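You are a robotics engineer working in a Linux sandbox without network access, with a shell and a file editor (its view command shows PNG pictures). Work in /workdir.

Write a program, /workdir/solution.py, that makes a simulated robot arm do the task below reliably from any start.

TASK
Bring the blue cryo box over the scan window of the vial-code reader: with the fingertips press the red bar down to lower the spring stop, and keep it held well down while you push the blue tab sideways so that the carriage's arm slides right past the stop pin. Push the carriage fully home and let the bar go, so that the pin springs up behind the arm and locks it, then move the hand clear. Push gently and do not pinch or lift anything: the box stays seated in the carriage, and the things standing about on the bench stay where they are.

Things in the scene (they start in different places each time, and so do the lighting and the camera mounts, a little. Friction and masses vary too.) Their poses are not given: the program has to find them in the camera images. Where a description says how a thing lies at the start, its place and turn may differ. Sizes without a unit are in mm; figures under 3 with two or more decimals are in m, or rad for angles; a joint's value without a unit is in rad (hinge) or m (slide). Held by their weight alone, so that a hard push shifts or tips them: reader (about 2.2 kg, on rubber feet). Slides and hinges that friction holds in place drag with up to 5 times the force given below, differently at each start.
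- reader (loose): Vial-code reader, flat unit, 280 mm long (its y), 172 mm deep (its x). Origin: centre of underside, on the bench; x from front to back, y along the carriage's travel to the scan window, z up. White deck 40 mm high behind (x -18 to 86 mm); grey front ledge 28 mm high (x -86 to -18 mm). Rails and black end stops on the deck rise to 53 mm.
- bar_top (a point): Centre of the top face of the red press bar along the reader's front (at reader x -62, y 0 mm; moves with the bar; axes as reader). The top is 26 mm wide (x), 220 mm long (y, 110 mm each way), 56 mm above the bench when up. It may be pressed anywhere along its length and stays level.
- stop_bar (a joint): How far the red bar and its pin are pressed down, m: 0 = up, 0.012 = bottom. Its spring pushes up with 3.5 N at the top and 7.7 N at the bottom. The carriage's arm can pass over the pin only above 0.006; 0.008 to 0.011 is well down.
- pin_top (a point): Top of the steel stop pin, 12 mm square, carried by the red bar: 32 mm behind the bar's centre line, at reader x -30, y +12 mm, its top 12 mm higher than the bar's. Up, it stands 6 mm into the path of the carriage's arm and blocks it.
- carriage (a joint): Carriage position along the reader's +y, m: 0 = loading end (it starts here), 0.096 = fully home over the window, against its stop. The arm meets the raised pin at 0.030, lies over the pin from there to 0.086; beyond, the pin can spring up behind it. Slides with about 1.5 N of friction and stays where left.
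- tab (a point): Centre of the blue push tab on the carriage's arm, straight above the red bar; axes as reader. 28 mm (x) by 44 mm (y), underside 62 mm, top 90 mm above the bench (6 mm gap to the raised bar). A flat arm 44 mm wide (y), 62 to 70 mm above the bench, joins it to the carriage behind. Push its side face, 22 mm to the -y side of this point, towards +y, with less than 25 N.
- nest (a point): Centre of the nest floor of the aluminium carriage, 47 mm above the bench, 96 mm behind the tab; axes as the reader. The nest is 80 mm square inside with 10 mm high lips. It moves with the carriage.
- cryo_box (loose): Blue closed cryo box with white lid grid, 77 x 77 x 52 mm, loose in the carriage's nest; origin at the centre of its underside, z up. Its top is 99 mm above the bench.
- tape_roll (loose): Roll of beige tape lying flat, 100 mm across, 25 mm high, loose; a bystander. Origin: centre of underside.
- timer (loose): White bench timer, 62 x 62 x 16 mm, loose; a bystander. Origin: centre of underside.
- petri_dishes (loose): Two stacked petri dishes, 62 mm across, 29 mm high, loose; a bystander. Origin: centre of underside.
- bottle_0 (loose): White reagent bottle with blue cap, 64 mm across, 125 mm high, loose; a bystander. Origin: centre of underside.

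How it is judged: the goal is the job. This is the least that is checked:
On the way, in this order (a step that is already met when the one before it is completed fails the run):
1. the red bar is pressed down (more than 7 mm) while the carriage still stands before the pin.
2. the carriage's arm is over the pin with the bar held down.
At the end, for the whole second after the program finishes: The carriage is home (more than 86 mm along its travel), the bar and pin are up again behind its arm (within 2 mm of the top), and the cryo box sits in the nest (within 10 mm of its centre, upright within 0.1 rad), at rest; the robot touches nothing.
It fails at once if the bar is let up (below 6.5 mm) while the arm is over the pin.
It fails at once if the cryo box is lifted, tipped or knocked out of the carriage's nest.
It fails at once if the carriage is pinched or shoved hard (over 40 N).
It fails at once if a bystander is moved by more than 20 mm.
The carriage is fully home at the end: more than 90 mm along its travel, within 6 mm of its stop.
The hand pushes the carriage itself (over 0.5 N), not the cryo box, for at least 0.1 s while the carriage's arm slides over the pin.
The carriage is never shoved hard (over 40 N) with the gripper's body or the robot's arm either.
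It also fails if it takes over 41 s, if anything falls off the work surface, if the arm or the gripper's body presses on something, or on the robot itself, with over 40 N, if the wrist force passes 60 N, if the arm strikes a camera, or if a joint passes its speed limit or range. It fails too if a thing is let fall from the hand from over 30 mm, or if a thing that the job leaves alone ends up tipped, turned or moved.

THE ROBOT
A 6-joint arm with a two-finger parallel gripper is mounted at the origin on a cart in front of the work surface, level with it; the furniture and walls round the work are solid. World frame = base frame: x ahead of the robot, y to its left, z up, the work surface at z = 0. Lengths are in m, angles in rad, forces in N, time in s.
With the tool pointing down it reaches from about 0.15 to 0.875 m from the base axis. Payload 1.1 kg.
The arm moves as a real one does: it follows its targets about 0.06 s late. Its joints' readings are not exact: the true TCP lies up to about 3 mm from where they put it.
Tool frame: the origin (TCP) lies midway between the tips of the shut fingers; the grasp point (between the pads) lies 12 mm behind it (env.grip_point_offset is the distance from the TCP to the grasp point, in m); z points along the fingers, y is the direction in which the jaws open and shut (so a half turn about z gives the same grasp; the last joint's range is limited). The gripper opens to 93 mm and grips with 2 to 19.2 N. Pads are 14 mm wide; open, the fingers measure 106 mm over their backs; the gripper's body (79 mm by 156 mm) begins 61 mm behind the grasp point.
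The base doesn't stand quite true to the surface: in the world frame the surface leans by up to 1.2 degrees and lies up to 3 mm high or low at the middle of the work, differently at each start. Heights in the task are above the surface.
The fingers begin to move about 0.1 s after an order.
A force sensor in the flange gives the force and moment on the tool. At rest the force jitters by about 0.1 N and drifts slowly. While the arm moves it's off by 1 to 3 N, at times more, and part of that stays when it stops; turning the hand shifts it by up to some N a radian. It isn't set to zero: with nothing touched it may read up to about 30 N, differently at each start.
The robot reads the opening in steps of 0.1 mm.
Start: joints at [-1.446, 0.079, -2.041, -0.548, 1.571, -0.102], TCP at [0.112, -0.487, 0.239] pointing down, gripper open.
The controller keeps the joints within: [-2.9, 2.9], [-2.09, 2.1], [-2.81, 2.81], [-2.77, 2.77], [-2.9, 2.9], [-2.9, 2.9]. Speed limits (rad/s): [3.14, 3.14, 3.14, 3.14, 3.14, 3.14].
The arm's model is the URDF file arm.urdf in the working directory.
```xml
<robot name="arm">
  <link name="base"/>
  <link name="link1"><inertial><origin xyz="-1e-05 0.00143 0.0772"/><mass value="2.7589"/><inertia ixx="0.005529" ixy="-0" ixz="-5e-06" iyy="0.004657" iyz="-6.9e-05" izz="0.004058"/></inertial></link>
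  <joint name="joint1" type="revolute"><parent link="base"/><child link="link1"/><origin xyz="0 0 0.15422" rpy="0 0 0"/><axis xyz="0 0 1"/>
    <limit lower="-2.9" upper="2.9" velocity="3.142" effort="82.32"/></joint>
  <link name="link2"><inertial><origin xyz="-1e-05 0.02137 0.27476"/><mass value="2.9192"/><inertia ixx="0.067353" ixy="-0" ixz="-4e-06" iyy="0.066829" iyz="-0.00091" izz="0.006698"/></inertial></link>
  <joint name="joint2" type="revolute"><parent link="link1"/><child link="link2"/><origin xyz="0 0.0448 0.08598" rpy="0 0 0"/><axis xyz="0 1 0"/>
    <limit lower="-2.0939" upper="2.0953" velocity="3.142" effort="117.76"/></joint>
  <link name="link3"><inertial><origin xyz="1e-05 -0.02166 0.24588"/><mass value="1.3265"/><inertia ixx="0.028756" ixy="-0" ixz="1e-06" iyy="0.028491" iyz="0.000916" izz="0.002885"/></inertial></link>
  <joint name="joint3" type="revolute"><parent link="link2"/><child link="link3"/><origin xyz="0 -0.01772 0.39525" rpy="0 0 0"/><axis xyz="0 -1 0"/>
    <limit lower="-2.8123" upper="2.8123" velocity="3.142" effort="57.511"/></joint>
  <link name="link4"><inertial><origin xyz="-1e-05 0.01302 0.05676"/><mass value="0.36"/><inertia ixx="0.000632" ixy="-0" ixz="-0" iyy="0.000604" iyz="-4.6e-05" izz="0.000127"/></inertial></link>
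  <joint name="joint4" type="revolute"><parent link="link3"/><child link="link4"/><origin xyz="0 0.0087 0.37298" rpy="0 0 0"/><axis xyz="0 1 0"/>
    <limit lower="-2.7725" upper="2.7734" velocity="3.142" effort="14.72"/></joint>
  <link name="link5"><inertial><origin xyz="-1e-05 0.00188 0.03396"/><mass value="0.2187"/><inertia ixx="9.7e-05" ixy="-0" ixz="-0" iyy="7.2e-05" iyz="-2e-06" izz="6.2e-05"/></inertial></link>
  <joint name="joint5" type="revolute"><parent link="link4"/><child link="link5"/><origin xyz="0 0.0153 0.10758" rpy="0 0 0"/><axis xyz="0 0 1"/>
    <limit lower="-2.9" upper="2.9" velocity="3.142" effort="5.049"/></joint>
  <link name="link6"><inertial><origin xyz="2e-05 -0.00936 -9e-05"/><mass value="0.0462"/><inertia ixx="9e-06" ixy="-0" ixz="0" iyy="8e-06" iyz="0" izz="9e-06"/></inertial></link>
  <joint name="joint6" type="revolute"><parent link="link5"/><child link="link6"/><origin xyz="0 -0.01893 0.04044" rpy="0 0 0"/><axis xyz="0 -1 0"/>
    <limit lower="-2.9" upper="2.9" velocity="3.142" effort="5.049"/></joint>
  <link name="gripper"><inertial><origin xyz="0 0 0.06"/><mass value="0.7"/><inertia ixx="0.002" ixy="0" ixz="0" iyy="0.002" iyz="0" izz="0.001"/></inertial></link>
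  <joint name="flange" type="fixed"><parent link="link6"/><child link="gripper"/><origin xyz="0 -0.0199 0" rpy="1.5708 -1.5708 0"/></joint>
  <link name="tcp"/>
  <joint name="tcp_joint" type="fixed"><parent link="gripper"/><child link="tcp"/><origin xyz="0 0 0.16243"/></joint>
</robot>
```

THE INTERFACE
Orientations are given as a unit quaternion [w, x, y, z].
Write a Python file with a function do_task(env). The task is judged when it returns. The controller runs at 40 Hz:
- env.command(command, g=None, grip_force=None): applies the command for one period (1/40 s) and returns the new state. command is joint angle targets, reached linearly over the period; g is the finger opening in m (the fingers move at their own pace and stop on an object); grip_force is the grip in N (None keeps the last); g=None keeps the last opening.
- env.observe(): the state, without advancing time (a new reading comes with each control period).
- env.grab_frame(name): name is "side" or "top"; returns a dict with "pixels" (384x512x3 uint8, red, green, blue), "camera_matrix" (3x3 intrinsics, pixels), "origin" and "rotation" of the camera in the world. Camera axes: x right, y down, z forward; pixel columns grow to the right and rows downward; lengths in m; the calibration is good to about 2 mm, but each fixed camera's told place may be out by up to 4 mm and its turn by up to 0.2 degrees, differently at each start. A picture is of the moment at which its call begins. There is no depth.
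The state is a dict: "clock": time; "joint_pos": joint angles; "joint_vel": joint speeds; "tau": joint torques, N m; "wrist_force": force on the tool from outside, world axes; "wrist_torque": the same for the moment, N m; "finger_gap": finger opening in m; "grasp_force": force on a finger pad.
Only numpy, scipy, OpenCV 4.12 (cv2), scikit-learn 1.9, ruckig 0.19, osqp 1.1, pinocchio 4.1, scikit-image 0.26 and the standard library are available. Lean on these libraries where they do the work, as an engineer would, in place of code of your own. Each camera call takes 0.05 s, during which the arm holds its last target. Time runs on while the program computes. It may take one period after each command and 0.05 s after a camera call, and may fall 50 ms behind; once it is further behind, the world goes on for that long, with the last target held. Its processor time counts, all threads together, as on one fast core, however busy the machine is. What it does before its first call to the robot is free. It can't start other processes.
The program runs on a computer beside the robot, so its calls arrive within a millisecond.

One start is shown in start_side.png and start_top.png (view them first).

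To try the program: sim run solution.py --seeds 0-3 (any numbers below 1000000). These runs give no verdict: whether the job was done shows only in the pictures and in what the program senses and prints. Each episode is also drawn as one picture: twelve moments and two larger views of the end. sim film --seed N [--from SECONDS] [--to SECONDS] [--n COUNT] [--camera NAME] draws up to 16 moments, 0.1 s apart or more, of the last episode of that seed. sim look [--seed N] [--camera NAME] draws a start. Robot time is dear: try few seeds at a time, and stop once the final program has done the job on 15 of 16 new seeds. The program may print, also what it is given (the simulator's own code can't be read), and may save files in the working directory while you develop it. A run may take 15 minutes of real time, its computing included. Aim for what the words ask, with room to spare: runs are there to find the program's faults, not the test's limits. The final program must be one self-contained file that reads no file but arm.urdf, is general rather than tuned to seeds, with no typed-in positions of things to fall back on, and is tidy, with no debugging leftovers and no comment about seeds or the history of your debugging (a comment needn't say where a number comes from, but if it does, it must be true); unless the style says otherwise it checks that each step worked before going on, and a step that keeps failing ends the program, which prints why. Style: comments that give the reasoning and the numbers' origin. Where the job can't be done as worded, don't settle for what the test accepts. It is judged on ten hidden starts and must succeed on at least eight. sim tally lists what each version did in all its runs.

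View /workdir/start_side.png

View /workdir/start_top.png

```bash
cd /workdir; ls -la; cat arm.urdf; sim --help; sim run --help; sim look --help; sim film --help
```

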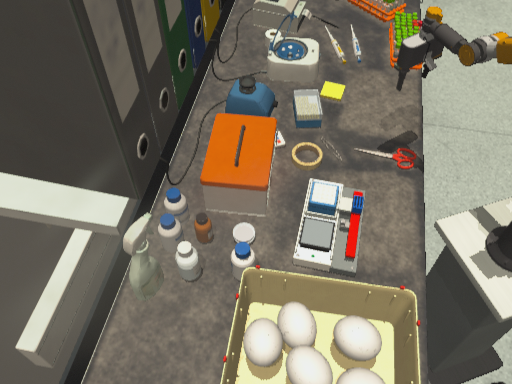

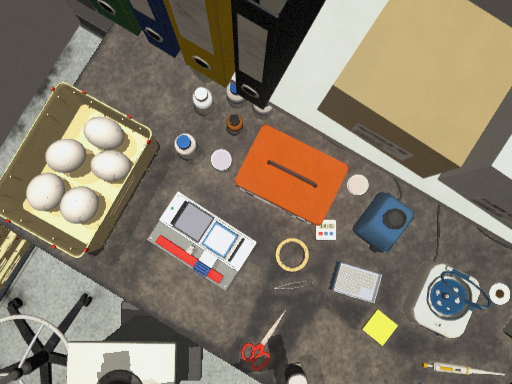

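```text
total 628
drwxr-xr-x  3 agent agent   4096 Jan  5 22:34 .
drwxr-xr-x 23 root  root    4096 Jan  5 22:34 ..
-rw-r--r--  1 agent agent   3030 Jan  1  1970 arm.urdf
drwxr-xr-x  2 agent agent   4096 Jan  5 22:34 pics
-rw-r--r--  1 agent agent 276220 Jan  1  1970 start_side.png
-rw-r--r--  1 agent agent 346290 Jan  1  1970 start_top.png
<robot name="arm">
  <link name="base"/>
  <link name="link1"><inertial><origin xyz="-1e-05 0.00143 0.0772"/><mass value="2.7589"/><inertia ixx="0.005529" ixy="-0" ixz="-5e-06" iyy="0.004657" iyz="-6.9e-05" izz="0.004058"/></inertial></link>
  <joint name="joint1" type="revolute"><parent link="base"/><child link="link1"/><origin xyz="0 0 0.15422" rpy="0 0 0"/><axis xyz="0 0 1"/>
    <limit lower="-2.9" upper="2.9" velocity="3.142" effort="82.32"/></joint>
  <link name="link2"><inertial><origin xyz="-1e-05 0.02137 0.27476"/><mass value="2.9192"/><inertia ixx="0.067353" ixy="-0" ixz="-4e-06" iyy="0.066829" iyz="-0.00091" izz="0.006698"/></inertial></link>
  <joint name="joint2" type="revolute"><parent link="link1"/><child link="link2"/><origin xyz="0 0.0448 0.08598" rpy="0 0 0"/><axis xyz="0 1 0"/>
    <limit lower="-2.0939" upper="2.0953" velocity="3.142" effort="117.76"/></joint>
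  <link name="link3"><inertial><origin xyz="1e-05 -0.02166 0.24588"/><mass value="1.3265"/><inertia ixx="0.028756" ixy="-0" ixz="1e-06" iyy="0.028491" iyz="0.000916" izz="0.002885"/></inertial></link>
  <joint name="joint3" type="revolute"><parent link="link2"/><child link="link3"/><origin xyz="0 -0.01772 0.39525" rpy="0 0 0"/><axis xyz="0 -1 0"/>
    <limit lower="-2.8123" upper="2.8123" velocity="3.142" effort="57.511"/></joint>
  <link name="link4"><inertial><origin xyz="-1e-05 0.01302 0.05676"/><mass value="0.36"/><inertia ixx="0.000632" ixy="-0" ixz="-0" iyy="0.000604" iyz="-4.6e-05" izz="0.000127"/></inertial></link>
  <joint name="joint4" type="revolute"><parent link="link3"/><child link="link4"/><origin xyz="0 0.0087 0.37298" rpy="0 0 0"/><axis xyz="0 1 0"/>
    <limit lower="-2.7725" upper="2.7734" velocity="3.142" effort="14.72"/></joint>
  <link name="link5"><inertial><origin xyz="-1e-05 0.00188 0.03396"/><mass value="0.2187"/><inertia ixx="9.7e-05" ixy="-0" ixz="-0" iyy="7.2e-05" iyz="-2e-06" izz="6.2e-05"/></inertial></link>
  <joint name="joint5" type="revolute"><parent link="link4"/><child link="link5"/><origin xyz="0 0.0153 0.10758" rpy="0 0 0"/><axis xyz="0 0 1"/>
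    <limit lower="-2.9" upper="2.9" velocity="3.142" effort="5.049"/></joint>
  <link name="link6"><inertial><origin xyz="2e-05 -0.00936 -9e-05"/><mass value="0.0462"/><inertia ixx="9e-06" ixy="-0" ixz="0" iyy="8e-06" iyz="0" izz="9e-06"/></inertial></link>
  <joint name="joint6" type="revolute"><parent link="link5"/><child link="link6"/><origin xyz="0 -0.01893 0.04044" rpy="0 0 0"/><axis xyz="0 -1 0"/>
    <limit lower="-2.9" upper="2.9" velocity="3.142" effort="5.049"/></joint>
  <link name="gripper"><inertial><origin xyz="0 0 0.06"/><mass value="0.7"/><inertia ixx="0.002" ixy="0" ixz="0" iyy="0.002" iyz="0" izz="0.001"/></inertial></link>
  <joint name="flange" type="fixed"><parent link="link6"/><child link="gripper"/><origin xyz="0 -0.0199 0" rpy="1.5708 -1.5708 0"/></joint>
  <link name="tcp"/>
  <joint name="tcp_joint" type="fixed"><parent link="gripper"/><child link="tcp"/><origin xyz="0 0 0.16243"/></joint>
</robot>usage: sim [-h] {run,look,film,tally} ...

positional arguments:
  {run,look,film,tally}

options:
  -h, --help            show this help message and exit
usage: sim run [-h] [--seeds SEEDS] [--film] program

positional arguments:
  program

options:
  -h, --help     show this help message and exit
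  --seeds SEEDS
  --film
usage: sim look [-h] [--seed SEED] [--camera CAMERA]

options:
  -h, --help       show this help message and exit
  --seed SEED
  --camera CAMERA
usage: sim film [-h] [--seed SEED] [--from START] [--to STOP] [--n N]
                [--camera CAMERA]

options:
  -h, --help       show this help message and exit
  --seed SEED
  --from START
  --to STOP
  --n N
  --camera CAMERA
```

```bash
cd /workdir; for s in 0 1 2 3; do sim look --seed $s; done; sim look --seed 1 --camera top; ls pics; sim tally; nproc; python -c "
import cv2
a=cv2.imread('start_top.png')[180:300,140:270];b=cv2.imread('start_side.png')[165:285,270:400]
import numpy as np
cv2.imwrite('z.png',cv2.resize(np.hstack([a,b]),None,fx=6,fy=6,interpolation=cv2.INTER_NEAREST))"
```

View /workdir/z.png

```text
picture: /workdir/pics/look_1.png
picture: /workdir/pics/look_2.png
picture: /workdir/pics/look_3.png
picture: /workdir/pics/look_4.png
picture: /workdir/pics/look_5.png
look_1.png
look_2.png
look_3.png
look_4.png
look_5.png
no runs yet
4
```

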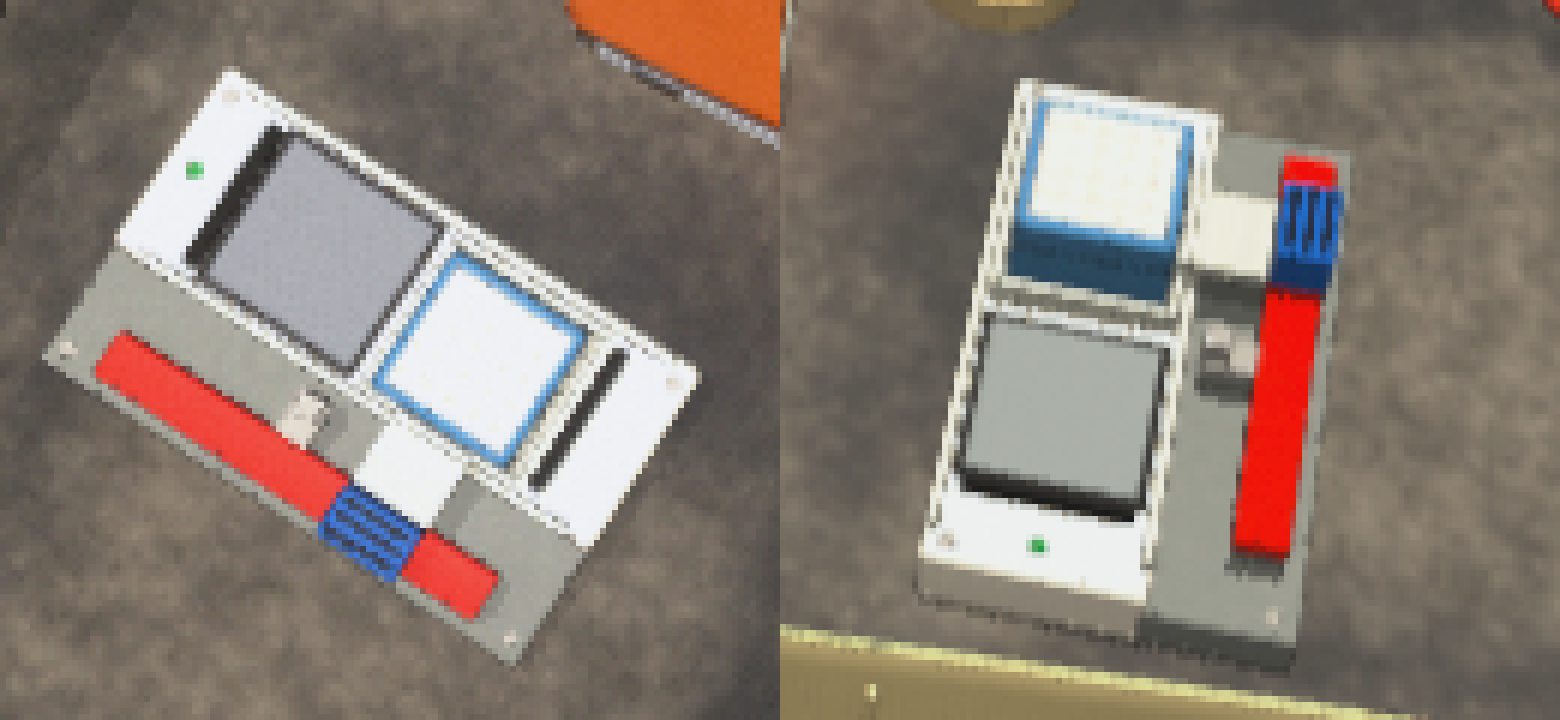

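```bash
cd /workdir; python -c "
import cv2,numpy as np
ims=[cv2.imread(f'pics/look_{i}.png') for i in range(1,6)];print([i.shape for i in ims])
cv2.imwrite('z.png',np.vstack(ims[:4]))"
```

View /workdir/z.png

```text
[(384, 512, 3), (384, 512, 3), (384, 512, 3), (384, 512, 3), (384, 512, 3)]
```

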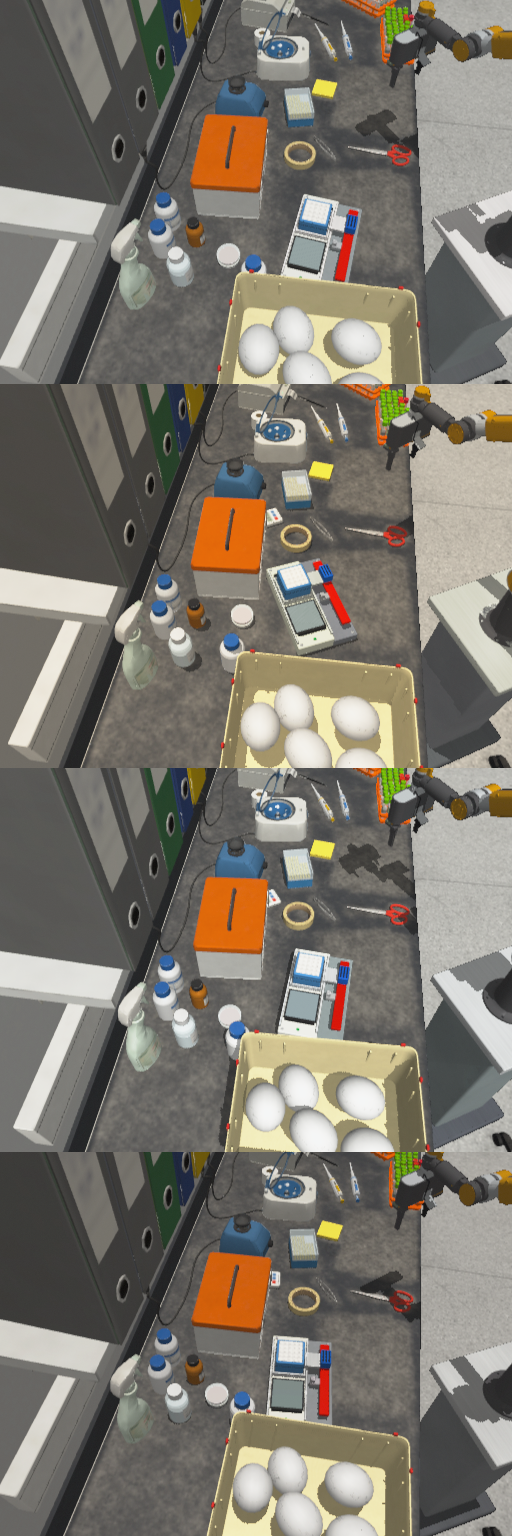

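```bash
cd /workdir; mkdir -p data; cat > cap.py <<'E'
import numpy as np, pickle, os, time
def do_task(env):
    d={n:env.grab_frame(n) for n in ("top","side")}
    d['state']=env.observe()
    k=abs(hash(d['top']['origin'].tobytes() if hasattr(d['top']['origin'],'tobytes') else str(d['top']['origin'])))%100000
    pickle.dump(d,open(f'/workdir/data/c{k}.pkl','wb'))
    print(k,d['state'],[ (d[n]['origin'],d[n]['camera_matrix']) for n in ('top','side')], env.grip_point_offset)
E
time sim run cap.py --seeds 0-7; ls data pics
```

```text
seed 0: ran (1.4 s)
  peaks (forces smoothed over 0.04 s; joint_speed as a share of its limit): {'wrist_N': 0.03, 'joint_speed': 0.0}
  printed:
    41968 {'clock': 0.1, 'joint_pos': array([-1.44630603,  0.07870497, -2.0417115 , -0.54761632,  1.57079247,
           -0.10230094]), 'joint_vel': array([ 0.0004602 , -0.00147482,  0.00026019, -0.00101066, -0.00068259,
            0.00196399]), 'tau': array([-4.85998593e-02, -1.23389315e+01,  8.53721448e+00, -1.66014430e+00,
           -1.88136267e-03,  3.58413279e-03]), 'wrist_force': array([  3.47650531,   5.91933522, -10.1837718 ]), 'wrist_torque': array([ 0.20669932, -0.01572556,  0.05159217]), 'grasp_force': 0.0, 'finger_gap': 0.093068} [(array([ 0.49185962, -0.35399407,  1.38572036]), array([[460.42069068,   0.        , 248.4601713 ],
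           [  0.        , 460.42069068, 192.30716389],
           [  0.        ,   0.        ,   1.        ]])), (array([0.87264262, 0.36881787, 1.13906338]), array([[473.00056848,   0.        , 259.59513103],
           [  0.        , 473.00056848, 188.991084  ],
           [  0.        ,   0.        ,   1.        ]]))] 0.0115
seed 1: ran (1.4 s)
  peaks (forces smoothed over 0.04 s; joint_speed as a share of its limit): {'wrist_N': 0.03, 'joint_speed': 0.0}
  printed:
    77181 {'clock': 0.1, 'joint_pos': array([-1.44630112,  0.07869693, -2.04167094, -0.54763743,  1.57079525,
           -0.10233094]), 'joint_vel': array([-3.01042600e-06, -9.47443716e-04,  3.31447795e-04,  1.39198439e-03,
            2.61315052e-04, -5.98056537e-05]), 'tau': array([ 1.66050151e-01, -1.24821278e+01,  8.48438724e+00, -1.65111562e+00,
            1.85321443e-02,  5.38032751e-03]), 'wrist_force': array([ 1.04091997, -6.21051706, -2.62424798]), 'wrist_torque': array([0.02238721, 0.00531343, 0.01316283]), 'grasp_force': 0.0, 'finger_gap': 0.093068} [(array([ 0.5164962 , -0.34850223,  1.38153181]), array([[460.42069068,   0.        , 248.4601713 ],
           [  0.        , 460.42069068, 192.30716389],
           [  0.        ,   0.        ,   1.        ]])), (array([0.90880303, 0.38791273, 1.14548955]), array([[473.00056848,   0.        , 259.59513103],
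           [  0.        , 473.00056848, 188.991084  ],
           [  0.        ,   0.        ,   1.        ]]))] 0.0115
seed 2: ran (1.4 s)
  peaks (forces smoothed over 0.04 s; joint_speed as a share of its limit): {'wrist_N': 0.03, 'joint_speed': 0.0}
  printed:
    18021 {'clock': 0.1, 'joint_pos': array([-1.44630414,  0.0786973 , -2.04055587, -0.54764975,  1.57079823,
           -0.10228375]), 'joint_vel': array([-1.35024910e-03, -9.82932239e-05, -7.27717396e-04, -7.28671411e-04,
           -7.33567420e-04, -4.56920197e-04]), 'tau': array([-7.73025678e-02, -1.23178420e+01,  9.62903626e+00, -1.66075676e+00,
           -4.13970844e-03,  7.26208886e-03]), 'wrist_force': array([-0.2121669 , -2.22319682, -9.19258531]), 'wrist_torque': array([ 0.04778194, -0.1500813 ,  0.03554365]), 'grasp_force': 0.0, 'finger_gap': 0.093068} [(array([ 0.47319996, -0.37609377,  1.40544223]), array([[460.42069068,   0.        , 248.4601713 ],
           [  0.        , 460.42069068, 192.30716389],
           [  0.        ,   0.        ,   1.        ]])), (array([0.89024974, 0.36439231, 1.15655026]), array([[473.00056848,   0.        , 259.59513103],
           [  0.        , 473.00056848, 188.991084  ],
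           [  0.        ,   0.        ,   1.        ]]))] 0.0115
seed 3: ran (1.4 s)
  peaks (forces smoothed over 0.04 s; joint_speed as a share of its limit): {'wrist_N': 0.03, 'joint_speed': 0.0}
  printed:
    36901 {'clock': 0.1, 'joint_pos': array([-1.44629445,  0.07925264, -2.0405162 , -0.54762809,  1.57078985,
           -0.10228064]), 'joint_vel': array([ 5.55628207e-04, -6.61257550e-04,  5.35345790e-04,  5.19837162e-05,
            9.90946404e-05,  8.35759286e-04]), 'tau': array([-2.14194774e-01, -9.89812916e+00,  9.53114160e+00, -1.64714953e+00,
           -1.19218603e-02, -7.28427841e-03]), 'wrist_force': array([2.85067237, 0.2115311 , 0.64487352]), 'wrist_torque': array([ 0.01186321, -0.0404212 ,  0.00818405]), 'grasp_force': 0.0, 'finger_gap': 0.093068} [(array([ 0.46584405, -0.36519212,  1.39705925]), array([[460.42069068,   0.        , 248.4601713 ],
           [  0.        , 460.42069068, 192.30716389],
           [  0.        ,   0.        ,   1.        ]])), (array([0.84915997, 0.37042184, 1.1492729 ]), array([[473.00056848,   0.        , 259.59513103],
           [  0.        , 473.00056848, 188.991084  ],
           [  0.        ,   0.        ,   1.        ]]))] 0.0115
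seed 4: ran (1.4 s)
  peaks (forces smoothed over 0.04 s; joint_speed as a share of its limit): {'wrist_N': 0.04, 'joint_speed': 0.0}
  printed:
    78577 {'clock': 0.1, 'joint_pos': array([-1.44630759,  0.07868639, -2.0405599 , -0.54760981,  1.57079454,
           -0.10226993]), 'joint_vel': array([ 0.00106993, -0.0014397 ,  0.00046197, -0.00035417,  0.00072686,
           -0.00115207]), 'tau': array([ 1.29186258e-01, -1.25398257e+01,  9.56135271e+00, -1.65305155e+00,
            1.80921028e-03, -2.49059988e-03]), 'wrist_force': array([-7.70707873, -0.95557529, -2.26624108]), 'wrist_torque': array([-0.03750899,  0.20225402,  0.06588295]), 'grasp_force': 0.0, 'finger_gap': 0.093068} [(array([ 0.51161374, -0.34665096,  1.38162876]), array([[460.42069068,   0.        , 248.4601713 ],
           [  0.        , 460.42069068, 192.30716389],
           [  0.        ,   0.        ,   1.        ]])), (array([0.89241008, 0.39267318, 1.14887143]), array([[473.00056848,   0.        , 259.59513103],
           [  0.        , 473.00056848, 188.991084  ],
           [  0.        ,   0.        ,   1.        ]]))] 0.0115
seed 5: ran (1.4 s)
  peaks (forces smoothed over 0.04 s; joint_speed as a share of its limit): {'wrist_N': 0.06, 'joint_speed': 0.0}
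  printed:
    11758 {'clock': 0.1, 'joint_pos': array([-1.44631598,  0.07872142, -2.04056034, -0.54761634,  1.57080271,
           -0.10228096]), 'joint_vel': array([-0.0001653 , -0.00204076,  0.00033507, -0.00112855,  0.00054116,
            0.00019327]), 'tau': array([-5.48013817e-02, -1.22451910e+01,  9.65006600e+00, -1.66296300e+00,
           -1.05307526e-02, -4.11337089e-04]), 'wrist_force': array([ 1.24591455, -7.20883693, -1.65108715]), 'wrist_torque': array([-0.50180784, -0.03370866, -0.21824534]), 'grasp_force': 0.0, 'finger_gap': 0.093068} [(array([ 0.469726  , -0.37514132,  1.40596833]), array([[460.42069068,   0.        , 248.4601713 ],
           [  0.        , 460.42069068, 192.30716389],
           [  0.        ,   0.        ,   1.        ]])), (array([0.90225477, 0.35703221, 1.14751598]), array([[473.00056848,   0.        , 259.59513103],
           [  0.        , 473.00056848, 188.991084  ],
           [  0.        ,   0.        ,   1.        ]]))] 0.0115
seed 6: ran (1.4 s)
  peaks (forces smoothed over 0.04 s; joint_speed as a share of its limit): {'wrist_N': 0.02, 'joint_speed': 0.0}
  printed:
    60491 {'clock': 0.1, 'joint_pos': array([-1.44631606,  0.0792413 , -2.04048712, -0.5476309 ,  1.57078329,
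           -0.10234204]), 'joint_vel': array([ 0.00019121,  0.00111968, -0.00038001,  0.00013316,  0.00116394,
           -0.00016915]), 'tau': array([ 1.20697914e-01, -9.87879408e+00,  9.53270107e+00, -1.65033770e+00,
            3.47674636e-03,  3.38561353e-03]), 'wrist_force': array([-3.08770149,  8.14898101,  0.98925851]), 'wrist_torque': array([ 0.25135202,  0.11128536, -0.2163058 ]), 'grasp_force': 0.0, 'finger_gap': 0.093068} [(array([ 0.49794457, -0.3750928 ,  1.41040145]), array([[460.42069068,   0.        , 248.4601713 ],
           [  0.        , 460.42069068, 192.30716389],
           [  0.        ,   0.        ,   1.        ]])), (array([0.89233883, 0.37050997, 1.15196603]), array([[473.00056848,   0.        , 259.59513103],
           [  0.        , 473.00056848, 188.991084  ],
           [  0.        ,   0.        ,   1.        ]]))] 0.0115
seed 7: ran (1.4 s)
  peaks (forces smoothed over 0.04 s; joint_speed as a share of its limit): {'wrist_N': 0.04, 'joint_speed': 0.0}
  printed:
    40117 {'clock': 0.1, 'joint_pos': array([-1.44626778,  0.07867296, -2.04057664, -0.54760004,  1.57078448,
           -0.102306  ]), 'joint_vel': array([ 0.00059955, -0.00101125, -0.00031737, -0.00016675, -0.00057757,
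            0.00031324]), 'tau': array([-1.50718824e-01, -1.22871172e+01,  9.63060488e+00, -1.65961992e+00,
           -1.61304500e-02,  3.32429719e-03]), 'wrist_force': array([ 1.95354182, -5.82666862,  0.45509981]), 'wrist_torque': array([-0.13153599, -0.03942426, -0.03951127]), 'grasp_force': 0.0, 'finger_gap': 0.093068} [(array([ 0.48255244, -0.36238697,  1.37658775]), array([[460.42069068,   0.        , 248.4601713 ],
           [  0.        , 460.42069068, 192.30716389],
           [  0.        ,   0.        ,   1.        ]])), (array([0.86395562, 0.34298303, 1.13674203]), array([[473.00056848,   0.        , 259.59513103],
           [  0.        , 473.00056848, 188.991084  ],
           [  0.        ,   0.        ,   1.        ]]))] 0.0115
8 run
data:
c11758.pkl
c18021.pkl
c36901.pkl
c40117.pkl
c41968.pkl
c60491.pkl
c77181.pkl
c78577.pkl

pics:
look_1.png
look_2.png
look_3.png
look_4.png
look_5.png

real	0m13.176s
user	0m0.051s
sys	0m0.003s
```

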